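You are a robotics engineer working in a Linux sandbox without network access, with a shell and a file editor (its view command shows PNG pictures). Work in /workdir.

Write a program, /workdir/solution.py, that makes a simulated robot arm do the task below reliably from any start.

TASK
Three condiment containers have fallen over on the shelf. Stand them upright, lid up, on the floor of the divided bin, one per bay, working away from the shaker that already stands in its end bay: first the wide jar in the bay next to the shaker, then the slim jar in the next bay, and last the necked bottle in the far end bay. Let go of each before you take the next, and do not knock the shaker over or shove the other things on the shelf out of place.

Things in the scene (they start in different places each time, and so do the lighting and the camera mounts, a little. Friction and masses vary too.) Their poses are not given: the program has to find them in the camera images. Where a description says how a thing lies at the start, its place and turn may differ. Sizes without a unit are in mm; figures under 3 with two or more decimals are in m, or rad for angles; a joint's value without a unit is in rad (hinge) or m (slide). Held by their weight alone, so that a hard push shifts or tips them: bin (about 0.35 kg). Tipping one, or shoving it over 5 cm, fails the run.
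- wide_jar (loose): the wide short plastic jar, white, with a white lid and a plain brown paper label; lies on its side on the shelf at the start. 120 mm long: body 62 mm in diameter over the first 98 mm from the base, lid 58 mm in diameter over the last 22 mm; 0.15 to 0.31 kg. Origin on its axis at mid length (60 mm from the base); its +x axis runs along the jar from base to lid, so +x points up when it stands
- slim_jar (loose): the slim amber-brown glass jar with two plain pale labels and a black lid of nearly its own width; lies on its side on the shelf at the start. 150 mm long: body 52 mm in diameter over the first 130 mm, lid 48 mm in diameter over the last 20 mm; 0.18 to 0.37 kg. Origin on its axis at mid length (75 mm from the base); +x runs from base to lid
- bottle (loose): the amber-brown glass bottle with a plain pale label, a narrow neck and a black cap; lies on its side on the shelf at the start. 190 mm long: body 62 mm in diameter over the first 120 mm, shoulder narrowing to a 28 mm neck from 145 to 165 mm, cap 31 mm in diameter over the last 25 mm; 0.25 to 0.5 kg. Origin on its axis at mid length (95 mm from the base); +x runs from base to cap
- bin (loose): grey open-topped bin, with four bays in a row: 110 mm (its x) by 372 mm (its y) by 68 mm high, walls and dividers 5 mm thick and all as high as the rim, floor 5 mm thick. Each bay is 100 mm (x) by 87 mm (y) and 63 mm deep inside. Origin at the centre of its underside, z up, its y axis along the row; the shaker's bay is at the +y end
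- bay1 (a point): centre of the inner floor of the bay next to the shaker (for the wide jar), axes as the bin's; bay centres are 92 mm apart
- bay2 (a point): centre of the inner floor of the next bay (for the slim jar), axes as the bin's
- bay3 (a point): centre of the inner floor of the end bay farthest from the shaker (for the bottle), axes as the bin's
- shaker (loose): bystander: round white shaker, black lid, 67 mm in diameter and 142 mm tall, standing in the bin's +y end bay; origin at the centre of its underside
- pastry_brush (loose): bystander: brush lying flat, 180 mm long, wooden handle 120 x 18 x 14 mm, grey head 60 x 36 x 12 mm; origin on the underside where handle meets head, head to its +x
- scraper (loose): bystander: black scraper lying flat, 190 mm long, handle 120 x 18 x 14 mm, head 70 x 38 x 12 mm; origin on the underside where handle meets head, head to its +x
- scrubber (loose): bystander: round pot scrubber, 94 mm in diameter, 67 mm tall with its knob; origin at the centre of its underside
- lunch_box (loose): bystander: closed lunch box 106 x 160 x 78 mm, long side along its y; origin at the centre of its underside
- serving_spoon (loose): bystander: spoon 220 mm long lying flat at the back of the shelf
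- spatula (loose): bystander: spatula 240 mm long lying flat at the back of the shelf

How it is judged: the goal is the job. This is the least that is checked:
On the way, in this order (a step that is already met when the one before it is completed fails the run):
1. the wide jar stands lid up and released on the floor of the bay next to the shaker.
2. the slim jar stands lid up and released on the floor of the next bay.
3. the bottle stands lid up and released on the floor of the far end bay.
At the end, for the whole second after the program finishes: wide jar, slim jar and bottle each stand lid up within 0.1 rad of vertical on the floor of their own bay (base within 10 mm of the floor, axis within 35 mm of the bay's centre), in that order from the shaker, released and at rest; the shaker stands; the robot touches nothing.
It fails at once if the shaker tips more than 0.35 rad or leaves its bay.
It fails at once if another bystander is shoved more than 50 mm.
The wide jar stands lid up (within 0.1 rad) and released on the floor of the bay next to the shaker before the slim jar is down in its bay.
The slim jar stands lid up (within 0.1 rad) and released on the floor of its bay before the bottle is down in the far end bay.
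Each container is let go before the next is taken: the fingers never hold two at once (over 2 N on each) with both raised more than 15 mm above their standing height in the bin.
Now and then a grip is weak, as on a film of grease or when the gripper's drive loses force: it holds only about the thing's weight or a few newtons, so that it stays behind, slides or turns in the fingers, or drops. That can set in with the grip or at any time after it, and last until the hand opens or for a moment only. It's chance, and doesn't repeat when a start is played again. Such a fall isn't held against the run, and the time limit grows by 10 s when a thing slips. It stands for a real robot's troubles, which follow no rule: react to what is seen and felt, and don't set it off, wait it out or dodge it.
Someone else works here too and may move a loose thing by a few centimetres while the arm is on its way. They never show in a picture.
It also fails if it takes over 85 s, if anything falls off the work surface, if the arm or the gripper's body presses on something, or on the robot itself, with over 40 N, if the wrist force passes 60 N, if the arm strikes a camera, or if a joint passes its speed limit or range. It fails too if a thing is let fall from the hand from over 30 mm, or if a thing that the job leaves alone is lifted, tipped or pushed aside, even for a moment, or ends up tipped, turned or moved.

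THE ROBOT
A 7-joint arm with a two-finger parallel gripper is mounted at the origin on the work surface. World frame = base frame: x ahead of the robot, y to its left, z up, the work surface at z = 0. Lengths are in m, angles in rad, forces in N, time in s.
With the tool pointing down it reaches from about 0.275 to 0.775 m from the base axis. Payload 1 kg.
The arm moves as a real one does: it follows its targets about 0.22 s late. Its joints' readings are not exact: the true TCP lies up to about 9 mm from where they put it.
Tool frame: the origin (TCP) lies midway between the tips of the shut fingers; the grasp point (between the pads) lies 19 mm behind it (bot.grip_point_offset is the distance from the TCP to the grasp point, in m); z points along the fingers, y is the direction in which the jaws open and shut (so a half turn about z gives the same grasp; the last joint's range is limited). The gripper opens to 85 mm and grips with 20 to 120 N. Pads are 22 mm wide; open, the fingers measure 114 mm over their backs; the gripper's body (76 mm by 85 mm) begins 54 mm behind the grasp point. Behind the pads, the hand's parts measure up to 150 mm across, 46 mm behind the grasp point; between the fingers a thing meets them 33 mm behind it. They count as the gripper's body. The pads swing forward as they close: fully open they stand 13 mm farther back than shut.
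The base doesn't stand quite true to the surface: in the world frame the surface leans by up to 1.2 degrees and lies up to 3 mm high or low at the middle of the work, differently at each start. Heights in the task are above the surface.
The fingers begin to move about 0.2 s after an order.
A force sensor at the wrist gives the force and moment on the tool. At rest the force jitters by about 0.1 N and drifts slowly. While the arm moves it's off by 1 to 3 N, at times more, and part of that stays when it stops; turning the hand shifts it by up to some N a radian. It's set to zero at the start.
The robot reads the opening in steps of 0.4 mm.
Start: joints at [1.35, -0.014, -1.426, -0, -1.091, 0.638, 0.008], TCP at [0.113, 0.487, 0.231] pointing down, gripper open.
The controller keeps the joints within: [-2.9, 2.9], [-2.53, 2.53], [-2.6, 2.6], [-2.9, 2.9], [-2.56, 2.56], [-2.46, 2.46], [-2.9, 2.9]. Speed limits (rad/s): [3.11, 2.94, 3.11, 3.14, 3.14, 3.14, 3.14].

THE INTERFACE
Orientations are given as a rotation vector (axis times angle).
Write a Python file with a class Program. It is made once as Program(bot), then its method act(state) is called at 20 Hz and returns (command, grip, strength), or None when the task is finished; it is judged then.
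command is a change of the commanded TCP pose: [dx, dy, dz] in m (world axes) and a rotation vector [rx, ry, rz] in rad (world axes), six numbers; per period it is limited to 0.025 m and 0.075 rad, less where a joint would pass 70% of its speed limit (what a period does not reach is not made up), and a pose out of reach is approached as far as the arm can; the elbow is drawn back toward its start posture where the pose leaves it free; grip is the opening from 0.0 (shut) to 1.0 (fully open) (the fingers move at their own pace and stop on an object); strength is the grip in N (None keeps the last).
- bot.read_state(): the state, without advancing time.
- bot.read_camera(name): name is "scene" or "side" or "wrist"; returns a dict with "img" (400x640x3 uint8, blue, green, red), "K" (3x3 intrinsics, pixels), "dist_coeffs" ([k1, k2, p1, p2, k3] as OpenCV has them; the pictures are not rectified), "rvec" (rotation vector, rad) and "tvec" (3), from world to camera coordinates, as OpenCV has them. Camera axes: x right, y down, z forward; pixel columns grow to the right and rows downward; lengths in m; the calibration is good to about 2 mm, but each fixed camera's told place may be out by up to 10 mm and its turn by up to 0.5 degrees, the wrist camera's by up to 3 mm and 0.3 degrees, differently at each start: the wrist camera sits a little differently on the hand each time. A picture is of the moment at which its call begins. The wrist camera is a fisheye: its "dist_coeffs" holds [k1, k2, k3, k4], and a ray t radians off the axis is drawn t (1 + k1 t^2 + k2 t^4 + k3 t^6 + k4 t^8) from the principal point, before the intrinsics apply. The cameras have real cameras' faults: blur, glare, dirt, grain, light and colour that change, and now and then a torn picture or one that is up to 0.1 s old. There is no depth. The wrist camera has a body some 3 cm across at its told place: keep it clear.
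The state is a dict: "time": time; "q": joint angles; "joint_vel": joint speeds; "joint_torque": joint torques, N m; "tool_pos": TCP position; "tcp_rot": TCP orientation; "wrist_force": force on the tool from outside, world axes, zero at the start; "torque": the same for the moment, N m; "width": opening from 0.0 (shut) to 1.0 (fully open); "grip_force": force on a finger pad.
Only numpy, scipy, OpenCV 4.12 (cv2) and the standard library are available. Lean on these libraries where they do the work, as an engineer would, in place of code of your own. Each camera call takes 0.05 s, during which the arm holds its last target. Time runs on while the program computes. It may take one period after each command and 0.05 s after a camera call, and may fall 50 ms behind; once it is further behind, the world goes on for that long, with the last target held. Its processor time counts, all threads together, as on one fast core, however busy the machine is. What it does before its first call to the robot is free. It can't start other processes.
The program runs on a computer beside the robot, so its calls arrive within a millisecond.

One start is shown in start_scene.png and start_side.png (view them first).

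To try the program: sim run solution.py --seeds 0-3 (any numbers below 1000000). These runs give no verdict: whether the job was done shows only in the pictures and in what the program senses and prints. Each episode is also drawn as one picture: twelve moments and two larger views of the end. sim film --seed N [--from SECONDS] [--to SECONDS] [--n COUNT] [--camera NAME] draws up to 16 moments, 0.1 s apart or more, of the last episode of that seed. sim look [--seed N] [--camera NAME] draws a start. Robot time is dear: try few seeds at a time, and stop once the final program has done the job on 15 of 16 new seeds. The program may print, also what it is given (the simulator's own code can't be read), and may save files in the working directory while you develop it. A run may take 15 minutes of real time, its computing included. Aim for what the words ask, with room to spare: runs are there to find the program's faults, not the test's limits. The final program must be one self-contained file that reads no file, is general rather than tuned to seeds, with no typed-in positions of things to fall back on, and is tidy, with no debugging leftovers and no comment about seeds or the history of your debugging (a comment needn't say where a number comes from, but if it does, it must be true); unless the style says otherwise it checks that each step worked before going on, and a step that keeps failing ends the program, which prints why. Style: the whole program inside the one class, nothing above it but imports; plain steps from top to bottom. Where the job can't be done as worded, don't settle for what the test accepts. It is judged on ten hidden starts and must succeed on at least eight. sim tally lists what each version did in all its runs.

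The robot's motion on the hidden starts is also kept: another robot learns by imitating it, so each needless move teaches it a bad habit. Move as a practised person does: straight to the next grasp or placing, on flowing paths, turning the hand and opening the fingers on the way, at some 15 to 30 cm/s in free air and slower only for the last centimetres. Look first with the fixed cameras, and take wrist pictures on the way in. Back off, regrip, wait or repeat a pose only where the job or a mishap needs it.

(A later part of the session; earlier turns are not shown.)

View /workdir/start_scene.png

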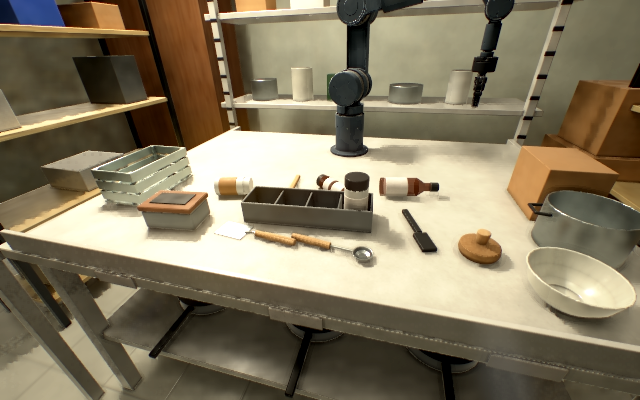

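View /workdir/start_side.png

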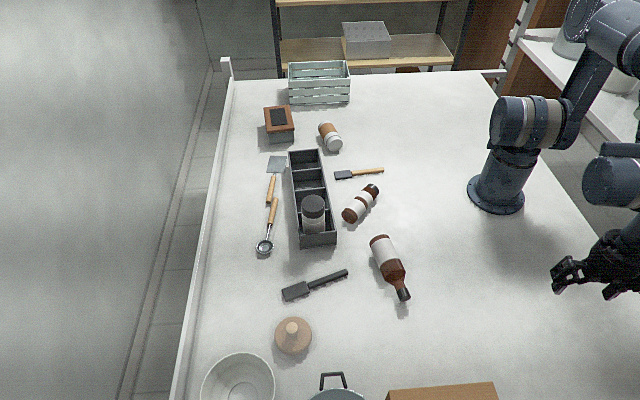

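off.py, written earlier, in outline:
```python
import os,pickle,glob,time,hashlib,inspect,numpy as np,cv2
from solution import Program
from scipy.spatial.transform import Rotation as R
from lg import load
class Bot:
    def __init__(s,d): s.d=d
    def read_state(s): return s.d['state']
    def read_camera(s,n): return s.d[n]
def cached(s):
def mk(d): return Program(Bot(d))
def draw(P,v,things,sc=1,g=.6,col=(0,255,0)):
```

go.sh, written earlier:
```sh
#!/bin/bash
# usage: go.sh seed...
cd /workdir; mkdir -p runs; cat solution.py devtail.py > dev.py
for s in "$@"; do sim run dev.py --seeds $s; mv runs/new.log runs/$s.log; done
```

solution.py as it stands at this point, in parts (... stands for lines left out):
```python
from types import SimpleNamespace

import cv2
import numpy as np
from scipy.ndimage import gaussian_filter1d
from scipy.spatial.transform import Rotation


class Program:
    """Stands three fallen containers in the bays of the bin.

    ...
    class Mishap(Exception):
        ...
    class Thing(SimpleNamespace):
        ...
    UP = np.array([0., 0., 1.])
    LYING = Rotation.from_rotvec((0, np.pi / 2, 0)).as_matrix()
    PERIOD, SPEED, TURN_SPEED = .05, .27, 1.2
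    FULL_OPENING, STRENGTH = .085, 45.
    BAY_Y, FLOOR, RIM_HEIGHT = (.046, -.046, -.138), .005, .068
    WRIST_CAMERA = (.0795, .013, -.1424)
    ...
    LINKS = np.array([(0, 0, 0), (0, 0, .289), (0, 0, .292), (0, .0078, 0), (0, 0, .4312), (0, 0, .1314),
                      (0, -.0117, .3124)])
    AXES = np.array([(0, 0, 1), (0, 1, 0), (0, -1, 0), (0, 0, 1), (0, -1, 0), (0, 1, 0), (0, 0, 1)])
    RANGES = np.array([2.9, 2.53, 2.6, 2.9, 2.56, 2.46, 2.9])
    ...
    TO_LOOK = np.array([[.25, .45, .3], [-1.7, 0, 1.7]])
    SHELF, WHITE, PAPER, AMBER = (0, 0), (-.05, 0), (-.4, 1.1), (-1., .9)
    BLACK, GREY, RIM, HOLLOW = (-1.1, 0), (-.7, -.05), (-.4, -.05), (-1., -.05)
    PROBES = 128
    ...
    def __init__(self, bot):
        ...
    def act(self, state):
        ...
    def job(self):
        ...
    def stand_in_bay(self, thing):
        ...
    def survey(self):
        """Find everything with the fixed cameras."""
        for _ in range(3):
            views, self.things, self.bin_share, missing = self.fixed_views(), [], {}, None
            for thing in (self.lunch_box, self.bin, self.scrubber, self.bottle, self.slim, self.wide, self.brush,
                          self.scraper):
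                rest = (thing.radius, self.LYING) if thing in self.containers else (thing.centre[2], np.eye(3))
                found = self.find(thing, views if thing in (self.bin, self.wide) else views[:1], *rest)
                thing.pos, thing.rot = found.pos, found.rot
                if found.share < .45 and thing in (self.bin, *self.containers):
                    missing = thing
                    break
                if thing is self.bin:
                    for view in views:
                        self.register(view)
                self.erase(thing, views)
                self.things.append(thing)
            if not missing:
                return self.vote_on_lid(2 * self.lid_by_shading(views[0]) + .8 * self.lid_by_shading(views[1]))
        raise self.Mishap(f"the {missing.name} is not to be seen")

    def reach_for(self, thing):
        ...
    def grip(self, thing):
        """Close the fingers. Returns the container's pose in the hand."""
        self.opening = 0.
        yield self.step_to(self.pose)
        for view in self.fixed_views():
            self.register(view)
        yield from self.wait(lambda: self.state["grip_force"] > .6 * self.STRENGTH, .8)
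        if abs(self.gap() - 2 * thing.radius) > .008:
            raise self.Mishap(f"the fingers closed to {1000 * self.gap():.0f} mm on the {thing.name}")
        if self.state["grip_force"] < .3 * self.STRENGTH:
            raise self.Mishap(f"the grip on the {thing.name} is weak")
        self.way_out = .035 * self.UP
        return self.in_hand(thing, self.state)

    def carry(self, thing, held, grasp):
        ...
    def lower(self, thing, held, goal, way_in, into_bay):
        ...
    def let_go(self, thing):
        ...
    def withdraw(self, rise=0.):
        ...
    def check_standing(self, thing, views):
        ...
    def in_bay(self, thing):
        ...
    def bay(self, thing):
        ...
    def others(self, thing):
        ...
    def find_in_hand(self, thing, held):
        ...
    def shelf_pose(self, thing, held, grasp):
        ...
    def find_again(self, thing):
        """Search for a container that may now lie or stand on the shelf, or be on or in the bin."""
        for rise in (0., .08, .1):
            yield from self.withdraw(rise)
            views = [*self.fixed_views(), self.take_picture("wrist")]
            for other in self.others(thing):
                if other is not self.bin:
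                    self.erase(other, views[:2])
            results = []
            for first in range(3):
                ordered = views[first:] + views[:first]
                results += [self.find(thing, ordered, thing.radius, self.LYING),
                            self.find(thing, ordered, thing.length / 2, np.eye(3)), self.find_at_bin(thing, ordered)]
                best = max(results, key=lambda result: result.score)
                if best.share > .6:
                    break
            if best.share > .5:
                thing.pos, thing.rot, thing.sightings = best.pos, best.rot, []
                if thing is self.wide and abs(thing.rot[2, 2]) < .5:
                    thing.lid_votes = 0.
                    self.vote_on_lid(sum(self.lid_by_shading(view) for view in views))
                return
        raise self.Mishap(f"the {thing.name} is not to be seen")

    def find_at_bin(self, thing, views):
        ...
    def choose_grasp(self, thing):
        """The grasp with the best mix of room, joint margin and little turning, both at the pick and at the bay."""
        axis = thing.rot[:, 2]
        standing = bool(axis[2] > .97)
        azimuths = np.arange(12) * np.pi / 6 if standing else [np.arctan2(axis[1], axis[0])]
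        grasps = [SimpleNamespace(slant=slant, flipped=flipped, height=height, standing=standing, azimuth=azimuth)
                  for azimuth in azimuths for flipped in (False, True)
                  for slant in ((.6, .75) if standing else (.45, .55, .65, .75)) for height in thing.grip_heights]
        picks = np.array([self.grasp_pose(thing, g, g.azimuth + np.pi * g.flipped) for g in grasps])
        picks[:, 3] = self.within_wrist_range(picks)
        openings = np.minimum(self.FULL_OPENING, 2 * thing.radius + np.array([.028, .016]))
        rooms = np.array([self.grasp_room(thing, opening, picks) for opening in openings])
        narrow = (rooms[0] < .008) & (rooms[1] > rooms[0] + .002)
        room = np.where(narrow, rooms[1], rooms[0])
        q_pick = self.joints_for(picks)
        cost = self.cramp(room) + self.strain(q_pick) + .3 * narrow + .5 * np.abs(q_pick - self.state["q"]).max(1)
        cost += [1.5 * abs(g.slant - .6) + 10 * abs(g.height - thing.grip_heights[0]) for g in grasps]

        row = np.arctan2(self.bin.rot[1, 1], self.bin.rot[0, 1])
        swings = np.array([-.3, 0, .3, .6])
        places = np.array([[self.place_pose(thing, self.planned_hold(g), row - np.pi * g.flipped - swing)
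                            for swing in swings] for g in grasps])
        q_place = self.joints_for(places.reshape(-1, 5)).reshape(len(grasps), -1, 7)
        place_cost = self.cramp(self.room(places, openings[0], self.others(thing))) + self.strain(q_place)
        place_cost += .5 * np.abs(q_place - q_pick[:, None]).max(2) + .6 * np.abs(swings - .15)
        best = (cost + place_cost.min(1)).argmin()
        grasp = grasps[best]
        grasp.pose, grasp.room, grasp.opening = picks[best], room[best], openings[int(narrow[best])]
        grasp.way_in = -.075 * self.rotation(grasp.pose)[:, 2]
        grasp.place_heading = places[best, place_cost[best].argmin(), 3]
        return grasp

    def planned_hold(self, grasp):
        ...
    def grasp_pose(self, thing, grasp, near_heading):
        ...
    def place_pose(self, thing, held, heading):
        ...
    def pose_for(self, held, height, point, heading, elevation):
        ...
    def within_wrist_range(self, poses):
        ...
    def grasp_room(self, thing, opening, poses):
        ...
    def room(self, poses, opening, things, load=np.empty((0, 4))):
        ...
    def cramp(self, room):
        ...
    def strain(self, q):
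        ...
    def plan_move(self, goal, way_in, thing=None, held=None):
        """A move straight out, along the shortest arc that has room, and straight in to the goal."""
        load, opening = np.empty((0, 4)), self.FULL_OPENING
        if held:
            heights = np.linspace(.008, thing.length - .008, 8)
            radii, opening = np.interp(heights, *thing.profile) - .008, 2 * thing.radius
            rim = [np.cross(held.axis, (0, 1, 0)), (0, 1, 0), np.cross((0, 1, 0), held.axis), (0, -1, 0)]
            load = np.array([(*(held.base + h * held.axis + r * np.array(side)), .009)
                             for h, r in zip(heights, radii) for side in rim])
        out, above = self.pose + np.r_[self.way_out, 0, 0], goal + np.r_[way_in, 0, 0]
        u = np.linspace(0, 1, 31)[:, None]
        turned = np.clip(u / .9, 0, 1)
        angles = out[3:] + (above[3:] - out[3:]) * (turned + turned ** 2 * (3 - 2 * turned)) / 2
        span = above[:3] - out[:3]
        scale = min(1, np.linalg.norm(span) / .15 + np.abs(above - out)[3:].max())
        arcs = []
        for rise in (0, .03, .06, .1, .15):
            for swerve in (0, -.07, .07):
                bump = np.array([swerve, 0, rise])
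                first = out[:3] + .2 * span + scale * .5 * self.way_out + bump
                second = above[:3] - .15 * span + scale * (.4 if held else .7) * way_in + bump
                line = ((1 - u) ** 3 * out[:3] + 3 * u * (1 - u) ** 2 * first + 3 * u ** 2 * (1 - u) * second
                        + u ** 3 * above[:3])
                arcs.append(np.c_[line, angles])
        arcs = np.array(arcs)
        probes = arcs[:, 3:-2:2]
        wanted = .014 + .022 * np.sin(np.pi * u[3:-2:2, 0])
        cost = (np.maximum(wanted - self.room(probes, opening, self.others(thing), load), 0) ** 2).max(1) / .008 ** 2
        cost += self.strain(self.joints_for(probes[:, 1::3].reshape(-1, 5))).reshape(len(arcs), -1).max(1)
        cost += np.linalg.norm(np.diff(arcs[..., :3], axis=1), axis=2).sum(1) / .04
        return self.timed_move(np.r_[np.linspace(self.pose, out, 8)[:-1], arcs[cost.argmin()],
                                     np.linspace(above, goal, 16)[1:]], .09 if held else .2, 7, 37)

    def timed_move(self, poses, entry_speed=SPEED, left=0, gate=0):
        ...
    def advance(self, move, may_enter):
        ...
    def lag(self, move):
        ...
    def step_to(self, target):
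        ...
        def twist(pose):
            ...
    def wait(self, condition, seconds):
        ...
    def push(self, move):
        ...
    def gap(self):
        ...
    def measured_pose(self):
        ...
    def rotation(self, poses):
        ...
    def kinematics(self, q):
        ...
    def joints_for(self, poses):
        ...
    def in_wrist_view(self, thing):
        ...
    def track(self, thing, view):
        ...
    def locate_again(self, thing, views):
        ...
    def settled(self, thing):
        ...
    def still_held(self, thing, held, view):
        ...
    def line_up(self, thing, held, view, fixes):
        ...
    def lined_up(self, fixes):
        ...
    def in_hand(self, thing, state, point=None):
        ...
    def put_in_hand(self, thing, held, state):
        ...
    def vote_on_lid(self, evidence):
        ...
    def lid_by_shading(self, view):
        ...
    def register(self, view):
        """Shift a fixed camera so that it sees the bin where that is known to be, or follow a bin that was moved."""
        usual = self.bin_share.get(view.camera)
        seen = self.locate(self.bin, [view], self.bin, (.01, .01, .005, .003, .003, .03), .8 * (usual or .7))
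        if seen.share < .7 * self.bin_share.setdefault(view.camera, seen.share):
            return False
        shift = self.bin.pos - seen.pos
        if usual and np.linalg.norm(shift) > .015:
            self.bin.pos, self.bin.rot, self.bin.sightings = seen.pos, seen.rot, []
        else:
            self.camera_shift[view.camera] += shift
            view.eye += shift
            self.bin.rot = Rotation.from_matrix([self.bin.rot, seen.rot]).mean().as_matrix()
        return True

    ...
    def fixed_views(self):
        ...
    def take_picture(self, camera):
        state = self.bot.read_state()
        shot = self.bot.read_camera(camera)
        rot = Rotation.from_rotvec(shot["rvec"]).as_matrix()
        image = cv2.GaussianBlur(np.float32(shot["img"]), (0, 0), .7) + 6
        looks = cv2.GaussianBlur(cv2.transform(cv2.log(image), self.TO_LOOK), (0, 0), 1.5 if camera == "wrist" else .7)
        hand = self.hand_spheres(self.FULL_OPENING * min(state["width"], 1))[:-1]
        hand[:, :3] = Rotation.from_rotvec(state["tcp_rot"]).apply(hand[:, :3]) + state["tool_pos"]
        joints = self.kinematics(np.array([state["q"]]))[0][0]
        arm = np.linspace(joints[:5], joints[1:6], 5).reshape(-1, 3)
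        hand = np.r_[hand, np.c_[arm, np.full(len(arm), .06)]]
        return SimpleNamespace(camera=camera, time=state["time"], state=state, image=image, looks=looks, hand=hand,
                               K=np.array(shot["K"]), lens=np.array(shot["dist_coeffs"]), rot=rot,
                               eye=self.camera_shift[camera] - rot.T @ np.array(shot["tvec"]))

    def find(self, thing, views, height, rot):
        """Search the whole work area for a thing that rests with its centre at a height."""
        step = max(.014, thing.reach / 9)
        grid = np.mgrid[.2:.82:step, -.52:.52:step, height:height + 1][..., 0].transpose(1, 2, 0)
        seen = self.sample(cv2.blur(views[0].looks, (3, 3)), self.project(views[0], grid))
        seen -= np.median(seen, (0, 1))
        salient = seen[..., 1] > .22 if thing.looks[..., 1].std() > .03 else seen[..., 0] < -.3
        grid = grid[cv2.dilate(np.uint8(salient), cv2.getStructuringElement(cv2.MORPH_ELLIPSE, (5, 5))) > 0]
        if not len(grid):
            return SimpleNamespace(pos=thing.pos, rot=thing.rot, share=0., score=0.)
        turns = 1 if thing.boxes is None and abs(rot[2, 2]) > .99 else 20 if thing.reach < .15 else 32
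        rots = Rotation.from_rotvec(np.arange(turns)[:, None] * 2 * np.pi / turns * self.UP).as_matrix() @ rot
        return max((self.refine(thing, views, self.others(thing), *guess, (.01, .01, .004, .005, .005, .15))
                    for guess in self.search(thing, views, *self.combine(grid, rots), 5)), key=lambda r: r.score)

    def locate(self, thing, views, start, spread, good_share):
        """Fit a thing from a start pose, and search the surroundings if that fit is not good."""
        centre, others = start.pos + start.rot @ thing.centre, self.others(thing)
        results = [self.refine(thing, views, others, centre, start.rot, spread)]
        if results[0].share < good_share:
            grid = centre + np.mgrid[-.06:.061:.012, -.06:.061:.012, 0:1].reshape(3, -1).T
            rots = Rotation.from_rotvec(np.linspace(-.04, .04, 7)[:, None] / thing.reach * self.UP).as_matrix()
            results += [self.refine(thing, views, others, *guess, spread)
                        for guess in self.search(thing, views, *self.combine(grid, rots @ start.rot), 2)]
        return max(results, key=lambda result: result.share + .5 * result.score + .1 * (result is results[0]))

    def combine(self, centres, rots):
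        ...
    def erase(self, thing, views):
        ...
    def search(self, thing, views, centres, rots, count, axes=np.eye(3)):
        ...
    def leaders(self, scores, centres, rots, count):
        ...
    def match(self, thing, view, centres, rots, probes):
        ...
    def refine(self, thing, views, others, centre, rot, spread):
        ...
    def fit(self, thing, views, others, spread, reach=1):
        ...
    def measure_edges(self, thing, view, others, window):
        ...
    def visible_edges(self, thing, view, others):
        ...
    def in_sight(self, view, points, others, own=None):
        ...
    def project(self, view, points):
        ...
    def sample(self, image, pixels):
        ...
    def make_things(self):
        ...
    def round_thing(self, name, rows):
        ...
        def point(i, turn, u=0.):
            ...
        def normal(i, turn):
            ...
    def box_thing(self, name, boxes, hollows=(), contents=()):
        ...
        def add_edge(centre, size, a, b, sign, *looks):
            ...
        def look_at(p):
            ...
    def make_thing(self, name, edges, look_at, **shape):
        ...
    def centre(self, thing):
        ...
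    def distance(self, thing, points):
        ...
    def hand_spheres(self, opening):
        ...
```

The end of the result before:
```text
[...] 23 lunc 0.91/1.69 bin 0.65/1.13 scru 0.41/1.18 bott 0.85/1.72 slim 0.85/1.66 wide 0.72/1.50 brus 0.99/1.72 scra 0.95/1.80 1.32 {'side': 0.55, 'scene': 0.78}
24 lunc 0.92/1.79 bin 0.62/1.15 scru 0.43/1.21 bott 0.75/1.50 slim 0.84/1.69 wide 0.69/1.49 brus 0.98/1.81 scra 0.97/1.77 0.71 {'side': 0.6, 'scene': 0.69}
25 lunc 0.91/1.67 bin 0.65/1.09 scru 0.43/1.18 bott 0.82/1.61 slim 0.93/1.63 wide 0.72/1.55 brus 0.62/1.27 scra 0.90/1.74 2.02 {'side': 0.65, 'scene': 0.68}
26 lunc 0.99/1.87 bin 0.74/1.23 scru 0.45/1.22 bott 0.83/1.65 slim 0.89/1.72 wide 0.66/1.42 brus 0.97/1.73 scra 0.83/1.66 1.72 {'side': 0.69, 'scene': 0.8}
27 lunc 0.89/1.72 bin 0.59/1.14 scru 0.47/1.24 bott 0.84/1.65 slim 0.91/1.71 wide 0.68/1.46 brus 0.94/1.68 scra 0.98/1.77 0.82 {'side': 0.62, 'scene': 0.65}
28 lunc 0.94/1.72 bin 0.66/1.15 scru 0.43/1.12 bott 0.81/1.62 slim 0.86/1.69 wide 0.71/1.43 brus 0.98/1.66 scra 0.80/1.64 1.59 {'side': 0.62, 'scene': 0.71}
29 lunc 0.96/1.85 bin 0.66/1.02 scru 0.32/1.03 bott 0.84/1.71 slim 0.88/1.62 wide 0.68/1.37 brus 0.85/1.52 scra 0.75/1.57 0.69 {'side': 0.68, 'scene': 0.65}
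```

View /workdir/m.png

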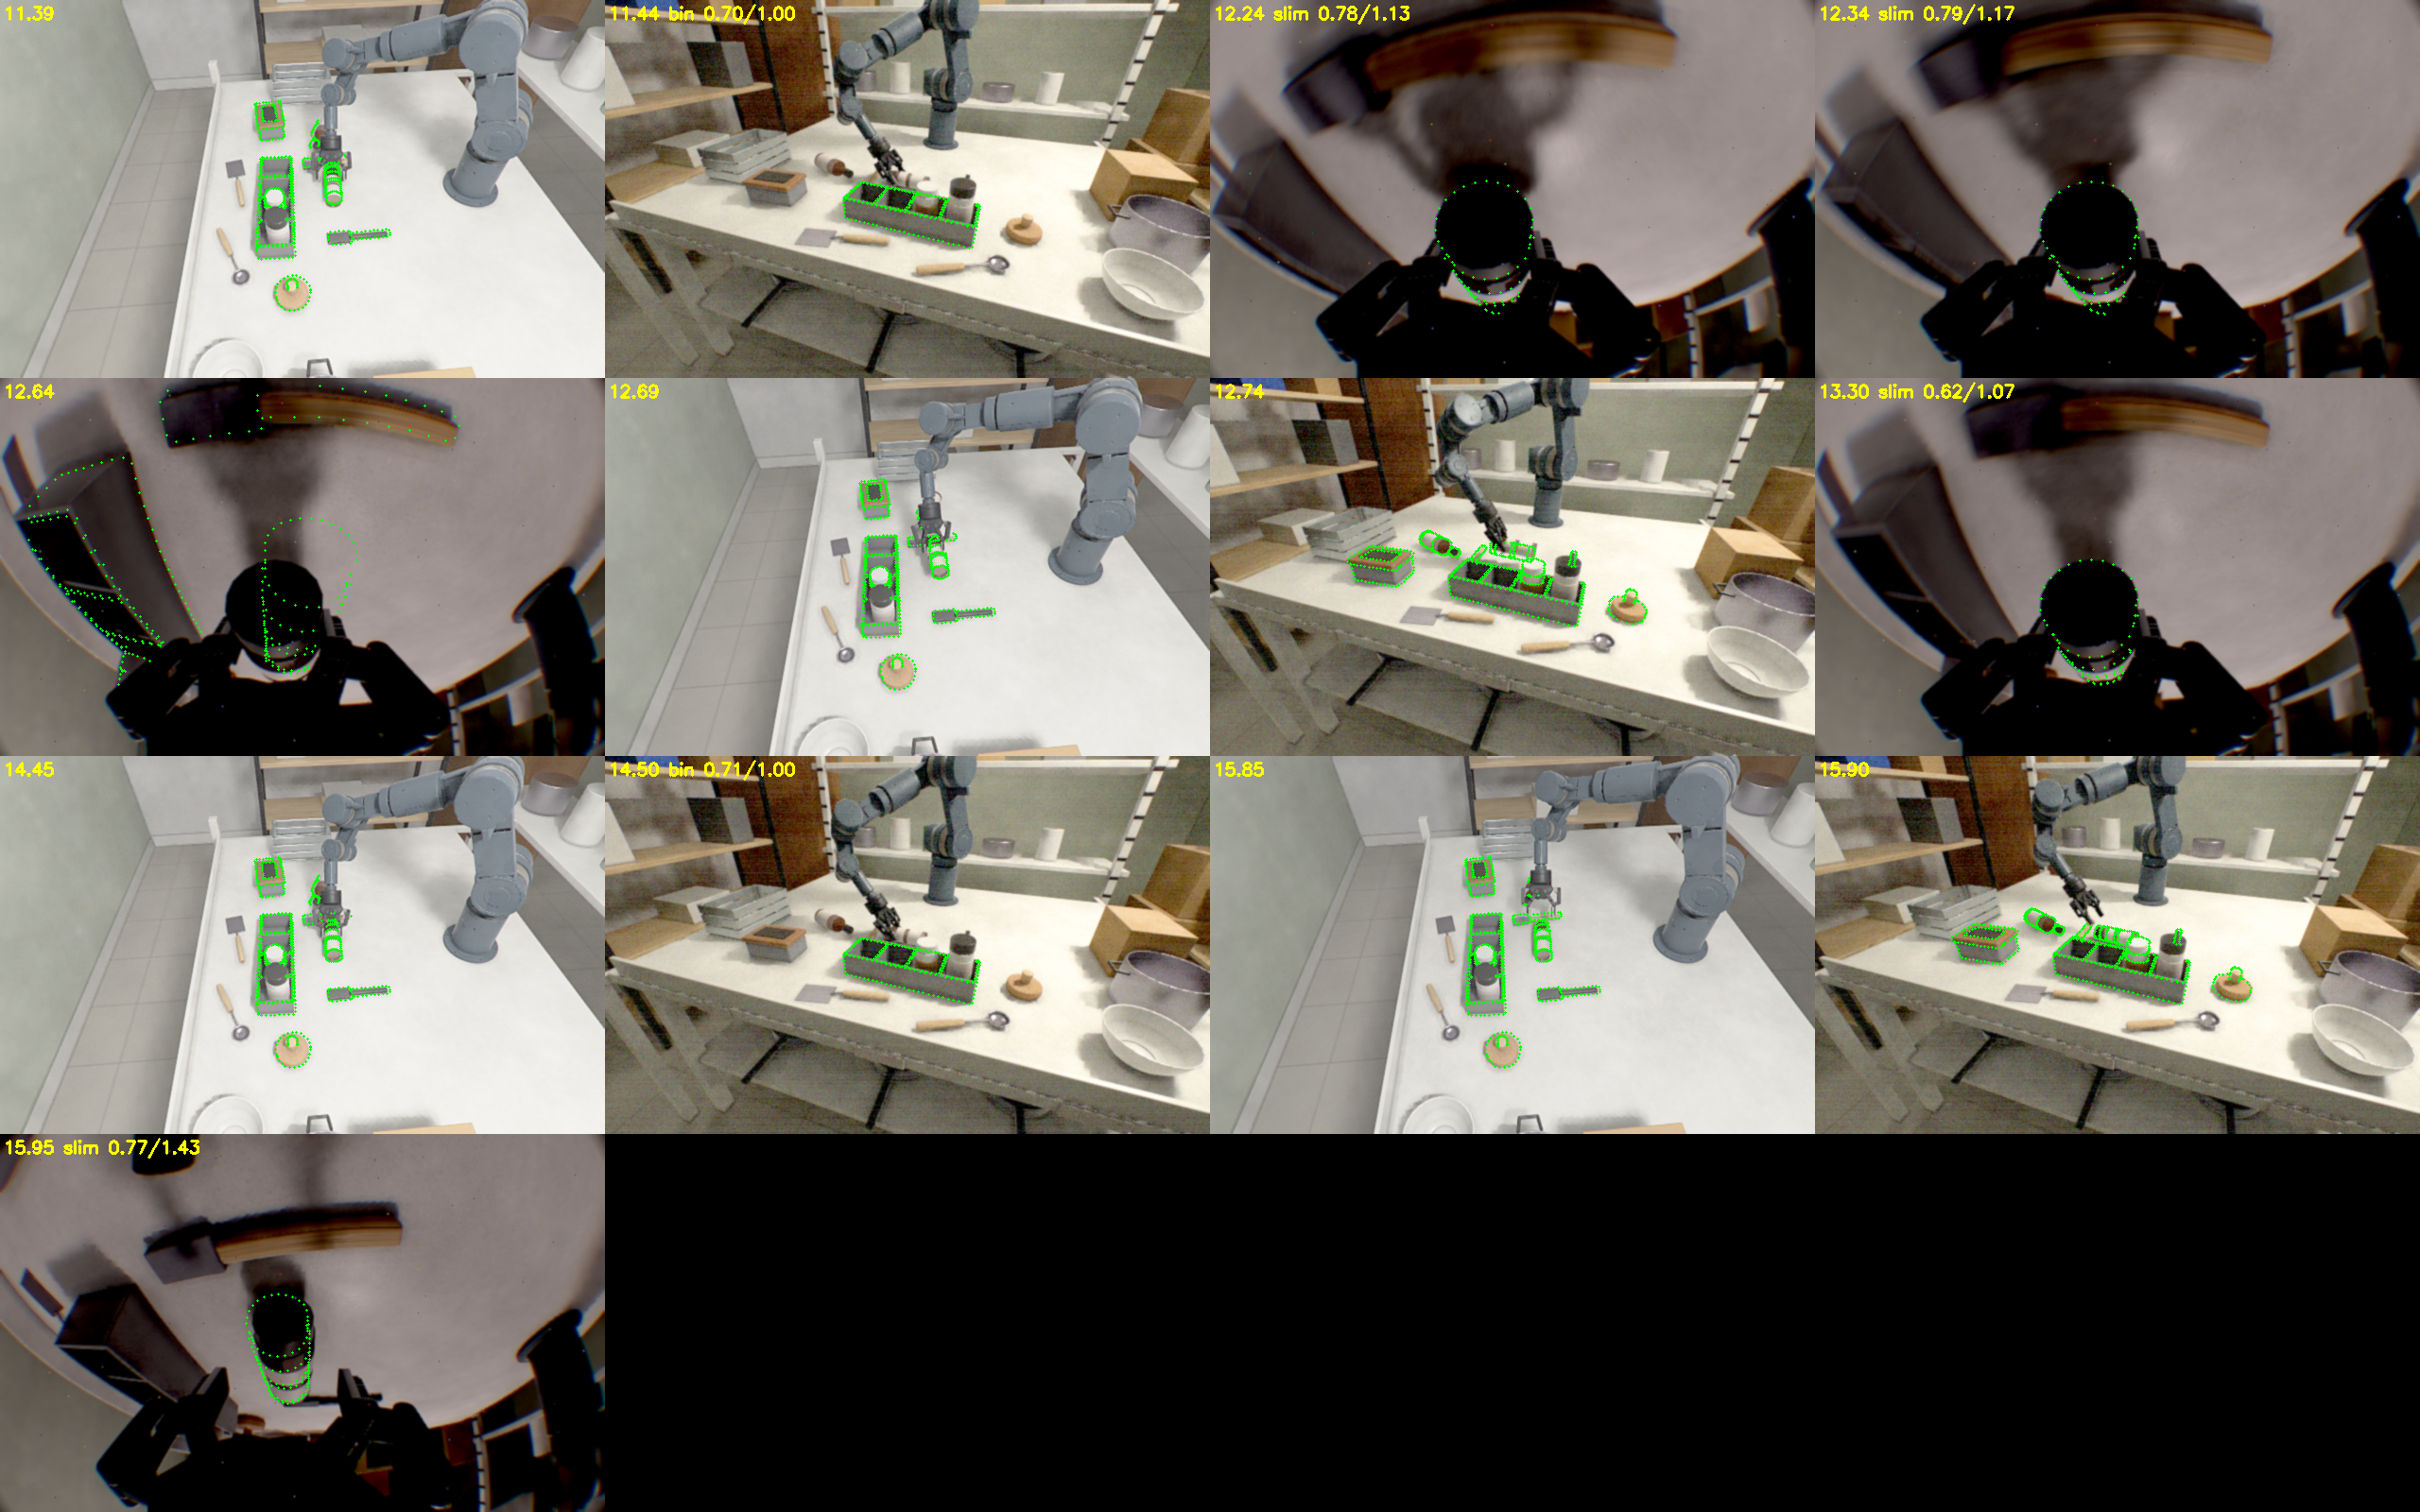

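```bash
cd /workdir; cat > tb.py <<'E'
from off import *
import multiprocessing as mp
def one(f):
    P=mk(pickle.load(open(f,'rb'))); res=[]; sh=[]
    for k in range(5):
        P.rng=np.random.default_rng(k); P.camera_shift={c:np.zeros(3) for c in P.camera_shift}; P.wide.lid_votes=0; t0=time.process_time()
        try: P.survey()
        except P.Mishap as e: print(f,e); continue
        T=time.process_time()-t0
        res.append([np.r_[P.centre(t),(t.rot[:,2] if t.boxes is None else t.rot[:,0]*np.sign(t.rot[0,0]) if t is P.lunch_box else t.rot[:,0])*.05] for t in P.things]+[np.r_[P.camera_shift['side'],P.camera_shift['scene']]]); sh.append(list(P.bin_share.values()))
    res=np.array(res); d=np.linalg.norm(res-np.median(res,0),axis=2).max(0)*1000
    return '%s %.2f %s %s %s %.2f'%(f[-6:-4],T,d.round().astype(int),np.min(sh,0).round(2),np.max(sh,0).round(2),P.wide.lid_votes)
mk(pickle.load(open('data/s_00.pkl','rb')))
with mp.get_context('fork').Pool(4) as p:
    for x in p.map(one,sorted(glob.glob('data/s_*'))): print(x)
E
cat > tb2.py <<'E'
from off import *
ims=[]
for n in (11,12,19,18):
    P=mk(pickle.load(open('data/s_%02d.pkl'%n,'rb')))
    try: P.survey()
    except P.Mishap: pass
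    V=P.fixed_views(); a=draw(P,V[0],[P.bin],3,.8)[300:950,650:1250]; b=draw(P,V[1],[P.bin],3,.8)[300:950,500:1400]; ims.append(np.hstack([a,b]))
cv2.imwrite('m.png',np.vstack([np.hstack(ims[:2]),np.hstack(ims[2:])]))
E
export OMP_NUM_THREADS=1 OPENBLAS_NUM_THREADS=1; python3 tb.py; python3 tb2.py
```

View /workdir/m.png

```text
data/s_11.pkl the wide jar is not to be seen
data/s_12.pkl the wide jar is not to be seen
00 0.71 [0 1 1 1 1 2 1 1 1] [0.49 0.74] [0.5  0.74] 1.06
01 0.66 [1 0 0 0 1 1 1 1 0] [0.63 0.84] [0.64 0.84] 2.06
02 0.70 [2 1 0 0 1 6 1 2 5] [0.59 0.73] [0.59 0.75] 1.61
03 0.75 [ 2  1  4  1 10  1  1  1  1] [0.64 0.7 ] [0.64 0.71] 0.75
04 0.93 [1 2 5 0 0 3 1 1 2] [0.64 0.84] [0.67 0.86] 1.69
05 0.56 [1 0 0 0 0 1 1 1 0] [0.47 0.72] [0.47 0.72] 1.11
06 0.86 [1 0 0 0 0 1 1 1 0] [0.59 0.88] [0.59 0.88] 1.67
07 1.27 [2 0 3 1 4 0 1 2 0] [0.58 0.81] [0.58 0.81] 1.21
08 1.06 [2 0 0 2 2 1 0 0 0] [0.64 0.82] [0.64 0.83] 2.09
09 1.01 [2 2 7 2 2 1 2 2 2] [0.66 0.69] [0.67 0.69] 0.89
10 0.79 [1 0 1 1 1 0 3 1 0] [0.6  0.76] [0.6  0.76] 1.18
11 1.10 [1 0 3 0 1 4 0 1 0] [0.45 0.49] [0.46 0.49] 0.00
12 0.87 [ 54 100  52  52  51  54  52  50  52] [0.51 0.55] [0.59 0.56] 2.02
13 1.02 [ 0  0  5  0  1  0  1 39  0] [0.61 0.84] [0.61 0.85] 0.91
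14 1.02 [2 0 6 0 1 1 1 2 0] [0.59 0.85] [0.6  0.86] 1.76
15 0.70 [1 1 4 0 1 0 1 1 1] [0.58 0.73] [0.58 0.75] 1.98
16 0.90 [1 0 5 2 1 0 1 0 0] [0.58 0.81] [0.58 0.81] 1.93
17 0.80 [0 1 3 1 0 1 1 1 1] [0.64 0.68] [0.65 0.69] 0.97
18 0.91 [1 1 0 1 1 1 1 1 0] [0.48 0.71] [0.49 0.73] 1.94
19 1.21 [  1 129  81  86  82  85  85  86 117] [0.49 0.57] [0.61 0.8 ] 1.03
20 0.94 [1 1 1 0 1 1 3 0 1] [0.69 0.67] [0.69 0.69] 1.69
21 0.93 [2 1 6 0 0 1 0 2 1] [0.73 0.66] [0.74 0.67] 0.13
22 0.87 [0 0 6 1 0 2 1 1 0] [0.6  0.66] [0.6  0.67] 1.55
23 1.01 [3 1 0 0 2 4 1 1 1] [0.55 0.77] [0.55 0.78] 1.42
24 0.64 [0 0 0 3 0 9 0 1 0] [0.6  0.69] [0.6  0.69] 0.97
25 1.24 [1 1 0 0 1 1 1 1 1] [0.64 0.68] [0.65 0.69] 2.04
26 0.79 [1 1 7 0 0 1 3 2 1] [0.69 0.8 ] [0.69 0.81] 1.74
27 0.77 [1 0 4 0 0 1 1 2 0] [0.61 0.65] [0.62 0.66] 0.71
28 0.71 [1 1 5 1 0 2 1 3 1] [0.62 0.7 ] [0.63 0.71] 1.60
29 0.66 [3 2 2 3 2 2 4 4 3] [0.66 0.65] [0.7  0.66] 0.69
```

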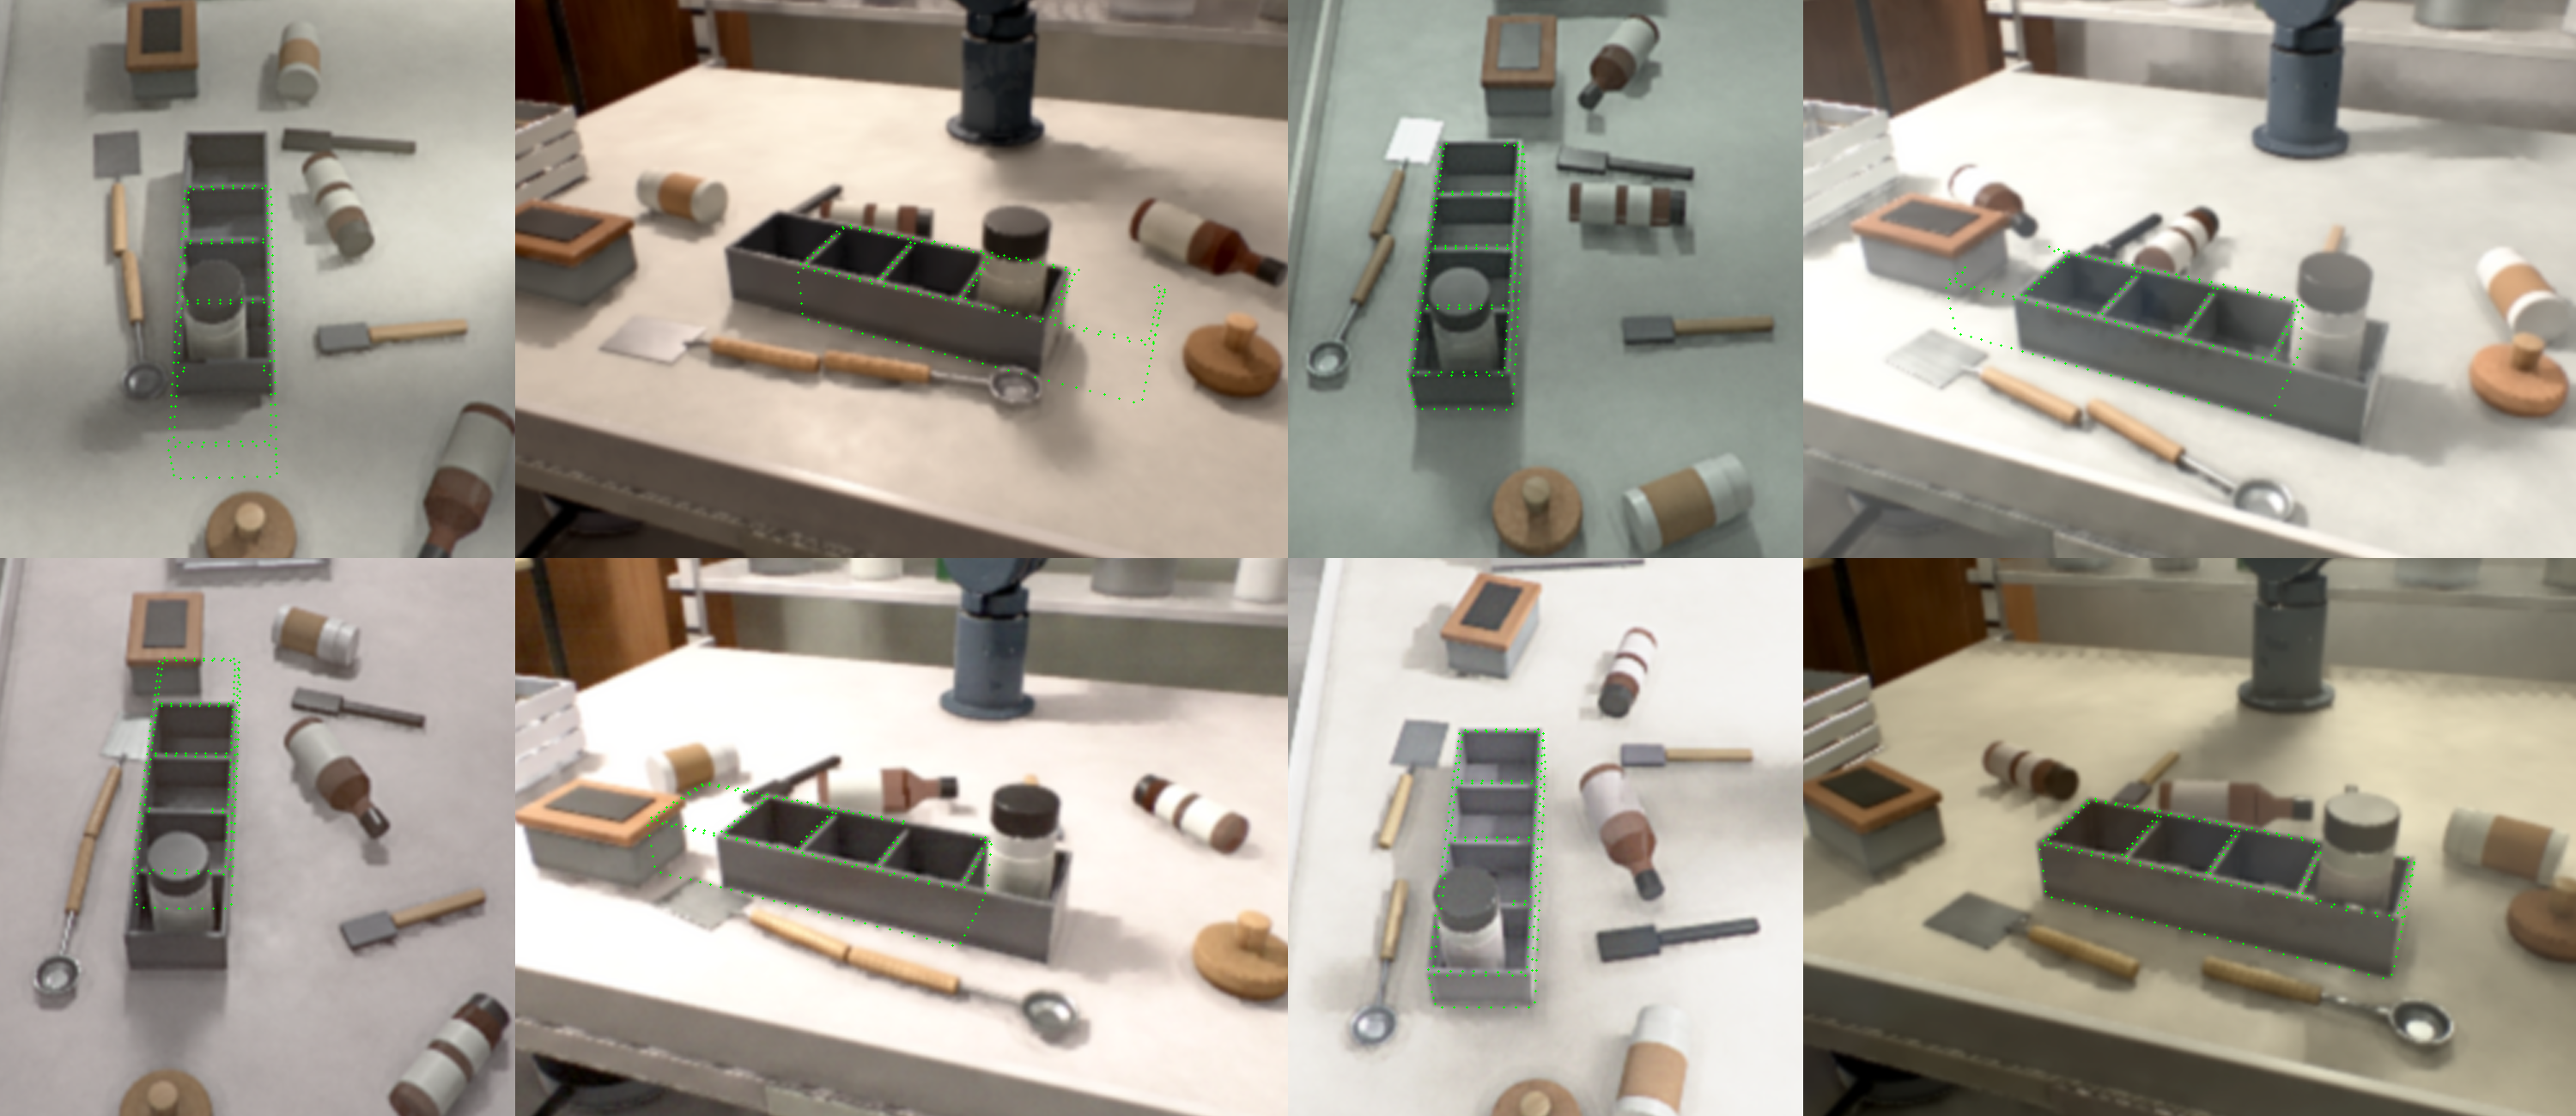

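```bash
cd /workdir; cat > ed.py <<'E'
class Ed:
    def __init__(s,f): s.f=f; s.s=open(f).read()
    def sub(s,a,b,new):
        i=s.s.index(a); j=s.s.index(b,i); s.s=s.s[:i]+new+s.s[j:]
    def rep(s,a,b):
        assert a in s.s,a
        s.s=s.s.replace(a,b)
    def save(s): open(s.f,'w').write(s.s)
E
python3 - <<'E'
from ed import Ed
e=Ed('solution.py')
e.rep("""                if found.share < .45 and""","""                if thing is self.bin:
                    found = self.count_bays(views)
                if found.share < .45 and""")
e.rep("""                if thing is self.bin:
                    for view in views:
                        self.register(view)
                self.erase""","""                self.erase""")
e.rep("    def locate(self","""    def count_bays(self, views):
        \"\"\"The bays look alike, so try the bin at other places along its row and the other way round.\"\"\"
        bin_, spread = self.bin, (.012, .012, .004, .005, .005, .05)
        for _ in range(2):
            along = [self.refine(bin_, views, self.things, self.centre(bin_) + shift * bin_.rot[:, 1], bin_.rot, spread)
                     for shift in ((0, -.092, -.046, .046, .092) if _ == 0 else (0, -.023, .023))]
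            best = max(along, key=lambda result: result.share)
            bin_.pos, bin_.rot = best.pos, best.rot
        turned = self.refine(bin_, views, self.things, self.centre(bin_), bin_.rot * (-1, -1, 1), spread)
        self.dbg = (best.share - turned.share, best.score - turned.score, bin_.rot[0, 0])
        best = max(best, turned, key=lambda result: result.score + result.share)
        bin_.pos, bin_.rot = best.pos, best.rot
        for view in views:
            self.register(view)
        return best

    def locate(self""")
e.rep("""        image = cv2.GaussianBlur(np.float32(shot["img"]), (0, 0), .7) + 6
""","""        image = cv2.GaussianBlur(np.float32(shot["img"]), (0, 0), .7)
        image += 3 + .1 * np.percentile(image[100:300:8, 160:480:8], 75)
""")
e.rep(".8 * (usual or .7))",".8 * (usual or 0))")
e.save()
e=Ed('tb.py'); e.rep("P.wide.lid_votes)","P.wide.lid_votes)+' %s %.2f'%(np.array(P.dbg),P.bin.rot[0,0])"); e.save()
E
export OMP_NUM_THREADS=1 OPENBLAS_NUM_THREADS=1; python3 tb.py
```

```text
data/s_05.pkl the slim jar is not to be seen
data/s_05.pkl the slim jar is not to be seen
data/s_05.pkl the slim jar is not to be seen
data/s_05.pkl the slim jar is not to be seen
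data/s_05.pkl the slim jar is not to be seen
data/s_09.pkl the slim jar is not to be seen
data/s_09.pkl the slim jar is not to be seen
data/s_09.pkl the slim jar is not to be seen
data/s_09.pkl the slim jar is not to be seen
data/s_09.pkl the slim jar is not to be seen
numpy/_core/fromnumeric.py:3860: RuntimeWarning: Mean of empty slice.
  return _methods._mean(a, axis=axis, dtype=dtype,
numpy/_core/_methods.py:144: RuntimeWarning: invalid value encountered in scalar divide
  ret = ret.dtype.type(ret / rcount)
numpy/_core/fromnumeric.py:3860: RuntimeWarning: Mean of empty slice.
  return _methods._mean(a, axis=axis, dtype=dtype,
numpy/_core/_methods.py:144: RuntimeWarning: invalid value encountered in scalar divide
  ret = ret.dtype.type(ret / rcount)
multiprocessing.pool.RemoteTraceback: 
"""
Traceback (most recent call last):
  File "/workdir/tb.py", line 11, in one
    res=np.array(res); d=np.linalg.norm(res-np.median(res,0),axis=2).max(0)*1000
                         ~~~~~~~~~~~~~~^^^^^^^^^^^^^^^^^^^^^^^^^^^^^
numpy.exceptions.AxisError: axis 2 is out of bounds for array of dimension 1
"""

The above exception was the direct cause of the following exception:

Traceback (most recent call last):
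  File "/workdir/tb.py", line 15, in <module>
    for x in p.map(one,sorted(glob.glob('data/s_*'))): print(x)
             ~~~~~^^^^^^^^^^^^^^^^^^^^^^^^^^^^^^^^^^^
numpy.exceptions.AxisError: axis 2 is out of bounds for array of dimension 1
```

```bash
cd /workdir; python3 - <<'E'
from ed import Ed
e=Ed('solution.py')
e.sub("        seen -= np.median(seen, (0, 1))","        turns = 1 if","""        seen -= median_filter(seen, (15, 15, 1), mode="nearest")
        salience = seen @ np.float32((-.3, 1) if thing.looks[..., 1].std() > .03 else (-1, 0))
        salience = cv2.dilate(salience, cv2.getStructuringElement(cv2.MORPH_ELLIPSE, (5, 5)))
        grid = grid[salience >= np.percentile(salience, 78)]
""")
e.rep("import gaussian_filter1d","import gaussian_filter1d, median_filter")
e.save()
E
export OMP_NUM_THREADS=1 OPENBLAS_NUM_THREADS=1; python3 tb.py
```

```text
00 1.42 [1 1 1 1 1 2 1 1 1] [0.49 0.73] [0.52 0.74] 1.01 [0.046 0.506 0.995] 1.00
01 1.78 [1 0 0 1 2 1 1 1 0] [0.6  0.82] [0.6  0.82] 2.04 [0.037 0.34  0.998] 1.00
02 1.32 [2 2 1 0 1 2 1 1 3] [0.55 0.73] [0.56 0.76] 1.58 [0.044 0.413 0.997] 1.00
03 1.23 [2 0 0 1 7 3 0 1 0] [0.62 0.68] [0.62 0.69] 0.56 [0.059 0.515 0.999] 1.00
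04 1.86 [2 1 1 0 0 0 1 1 1] [0.64 0.84] [0.65 0.85] 1.66 [0.043 0.411 1.   ] 1.00
05 1.17 [1 0 5 1 0 1 0 1 0] [0.46 0.71] [0.46 0.71] 1.25 [0.018 0.274 0.999] 1.00
06 1.39 [1 0 0 0 0 1 1 0 0] [0.57 0.87] [0.58 0.88] 1.65 [0.068 0.502 0.996] 1.00
07 1.23 [1 0 3 1 2 0 1 2 0] [0.59 0.79] [0.59 0.8 ] 1.20 [0.054 0.346 1.   ] 1.00
08 1.39 [1 0 0 0 0 1 0 0 0] [0.63 0.81] [0.64 0.81] 2.05 [0.011 0.504 0.999] 1.00
09 1.50 [2 1 7 1 2 1 1 2 1] [0.64 0.68] [0.65 0.68] 0.99 [0.011 0.41  0.998] 1.00
10 1.24 [1 0 5 1 1 0 2 1 0] [0.61 0.74] [0.61 0.74] 1.42 [0.076 0.374 0.997] 1.00
11 1.33 [2 2 1 0 2 2 2 1 1] [0.61 0.72] [0.64 0.73] 0.83 [0.076 0.476 0.996] 1.00
12 1.86 [  2   0   0   1   0   2   1 100   0] [0.76 0.71] [0.76 0.71] 1.84 [-0.003  0.142  0.998] 1.00
13 1.72 [ 0  0  0  0  1  1  1 14  0] [0.57 0.86] [0.59 0.86] 0.91 [0.046 0.219 0.999] 1.00
14 1.65 [2 0 5 0 3 1 1 3 0] [0.59 0.85] [0.59 0.85] 1.69 [0.051 0.447 0.997] 1.00
15 1.23 [1 1 6 0 0 0 1 1 1] [0.55 0.77] [0.56 0.79] 1.85 [0.042 0.322 0.995] 1.00
16 1.56 [1 0 5 2 0 0 1 0 0] [0.6  0.83] [0.6  0.85] 1.74 [0.004 0.187 0.999] 1.00
17 1.74 [0 0 2 1 0 0 1 1 0] [0.65 0.68] [0.65 0.68] 0.96 [0.009 0.285 1.   ] 1.00
18 1.77 [1 1 4 0 0 1 1 1 1] [0.49 0.73] [0.5  0.73] 2.10 [0.05  0.259 0.996] 1.00
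19 1.81 [1 0 4 0 0 5 1 1 0] [0.61 0.76] [0.62 0.78] 1.14 [0.017 0.289 0.996] 1.00
20 1.52 [1 0 1 0 1 1 3 0 0] [0.68 0.68] [0.68 0.68] 1.62 [0.041 0.313 1.   ] 1.00
21 1.43 [1 0 6 0 1 1 1 2 0] [0.71 0.64] [0.71 0.65] 0.18 [0.025 0.456 0.997] 1.00
22 1.35 [0 0 6 1 0 1 0 1 0] [0.6  0.66] [0.61 0.66] 1.54 [0.042 0.573 0.999] 1.00
23 1.50 [2 0 0 0 0 3 1 1 0] [0.55 0.79] [0.55 0.8 ] 1.31 [0.068 0.501 0.998] 1.00
24 1.23 [0 0 0 1 0 1 0 1 0] [0.6 0.7] [0.61 0.7 ] 0.98 [0.021 0.32  1.   ] 1.00
25 1.78 [ 1  0  0  0 17  1  1  1  0] [0.68 0.68] [0.69 0.68] 1.91 [0.053 0.351 1.   ] 1.00
26 1.20 [1 0 7 0 0 1 1 1 0] [0.7  0.78] [0.7  0.79] 1.64 [0.063 0.529 0.999] 1.00
27 1.23 [1 1 4 0 0 1 1 2 1] [0.62 0.65] [0.63 0.66] 0.73 [0.058 0.545 0.999] 1.00
28 1.20 [1 0 4 1 0 2 1 3 0] [0.62 0.7 ] [0.62 0.7 ] 1.57 [0.035 0.382 0.996] 1.00
29 2.31 [1 2 7 1 1 0 2 2 2] [0.67 0.64] [0.7  0.65] 0.61 [0.063 0.202 0.999] 1.00
```

```bash
cd /workdir; python3 - <<'E'
from ed import Ed
e=Ed('solution.py')
e.rep("        self.dbg = (best.share - turned.share, best.score - turned.score, bin_.rot[0, 0])\n","")
e.rep("""        for _ in range(2):
            along = [self.refine(bin_, views, self.things, self.centre(bin_) + shift * bin_.rot[:, 1], bin_.rot, spread)
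                     for shift in ((0, -.092, -.046, .046, .092) if _ == 0 else (0, -.023, .023))]
            best = max(along, key=lambda result: result.share)
""","""        for shifts in ((0, -.092, -.046, .046, .092), (0, -.023, .023)):
            best = max((self.refine(bin_, views, self.things, self.centre(bin_) + shift * bin_.rot[:, 1], bin_.rot, spread)
                        for shift in shifts), key=lambda result: result.share)
""")
e.rep("""        self.way_out = .035 * self.UP
        return""","""        seen = self.locate(thing, [self.take_picture("wrist")], thing, (.006, .006, .006, .02, .02, .05), 0)
        if seen.share > .5:
            thing.pos, thing.rot = seen.pos, seen.rot
        self.way_out = .035 * self.UP
        return""")
e.rep("cost += [1.5 * abs(g.slant - .6) + 10 * abs(g.height - thing.grip_heights[0]) for g in grasps]",
"cost += [1.5 * abs(g.slant - .6) + 10 * abs(g.height - thing.grip_heights[0]) + 2 * (not g.flipped) for g in grasps]")
e.rep("turned = np.clip(u / .9, 0, 1)","turned = np.clip(u / (.9 if held else .8), 0, 1)")
e.save()
e=Ed('tb.py'); e.rep("+' %s %.2f'%(np.array(P.dbg),P.bin.rot[0,0])",""); e.save()
E
./go.sh 6 7 8 9 10 11
```

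```text
seed 6: ran (33.35 s, 0.45 s of it while the program computed)
  peaks (forces smoothed over 0.04 s; joint_speed as a share of its limit): {'wrist_N': 17.67, 'joint_speed': 0.68}
  printed:
    All three stand in their bays.
seed 6 drawn, picture: /workdir/pics/film_40_6.png
1 run
seed 7: ran (27.74 s, 0.49 s of it while the program computed)
  peaks (forces smoothed over 0.04 s; joint_speed as a share of its limit): {'wrist_N': 22.52, 'joint_speed': 0.51}
  printed:
    All three stand in their bays.
seed 7 drawn, picture: /workdir/pics/film_41_7.png
1 run
seed 8: ran (27.19 s, 0.44 s of it while the program computed)
  peaks (forces smoothed over 0.04 s; joint_speed as a share of its limit): {'wrist_N': 25.87, 'joint_speed': 0.43}; upsets: ['wide_jar was moved 16 mm at 2.8 s']
  printed:
    All three stand in their bays.
seed 8 drawn, picture: /workdir/pics/film_42_8.png
1 run
seed 9: ran (32.94 s, 0.94 s of it while the program computed)
  peaks (forces smoothed over 0.04 s; joint_speed as a share of its limit): {'wrist_N': 24.63, 'joint_speed': 0.52}; upsets: ['wide_jar was moved 22 mm at 4.5 s']
  printed:
    All three stand in their bays.
seed 9 drawn, picture: /workdir/pics/film_43_9.png
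1 run
seed 10: stopped at 31.60 s: the program stopped with an error, or used up its computing time (31.6 s, 1.25 s of it while the program computed)
  peaks (forces smoothed over 0.04 s; joint_speed as a share of its limit): {'wrist_N': 24.8, 'joint_speed': 0.66}
  printed:
    Traceback (most recent call last):
      File "/workdir/dev.py", line 1106, in act
        pickle.dump((s.ticks[-1],s.pics[s.np:],s.ev[s.ne:]),s.fh); s.fh.flush(); s.np=len(s.pics); s.ne=len(s.ev)
        ~~~~~~~~~~~^^^^^^^^^^^^^^^^^^^^^^^^^^^^^^^^^^^^^^^^^^^^^^
    OSError: [Errno 27] File too large
    At 22.2 s: the bottle slipped.
    At 24.3 s: the bottle is back on the shelf for a new grip.
    At 29.0 s: the bottle slipped.
    At 30.2 s: the bottle slipped.
seed 10 drawn, picture: /workdir/pics/film_44_10.png
1 run
seed 11: ran (32.12 s, 0.38 s of it while the program computed)
  peaks (forces smoothed over 0.04 s; joint_speed as a share of its limit): {'wrist_N': 20.26, 'joint_speed': 0.5}
  printed:
    All three stand in their bays.
seed 11 drawn, picture: /workdir/pics/film_45_11.png
1 run
```

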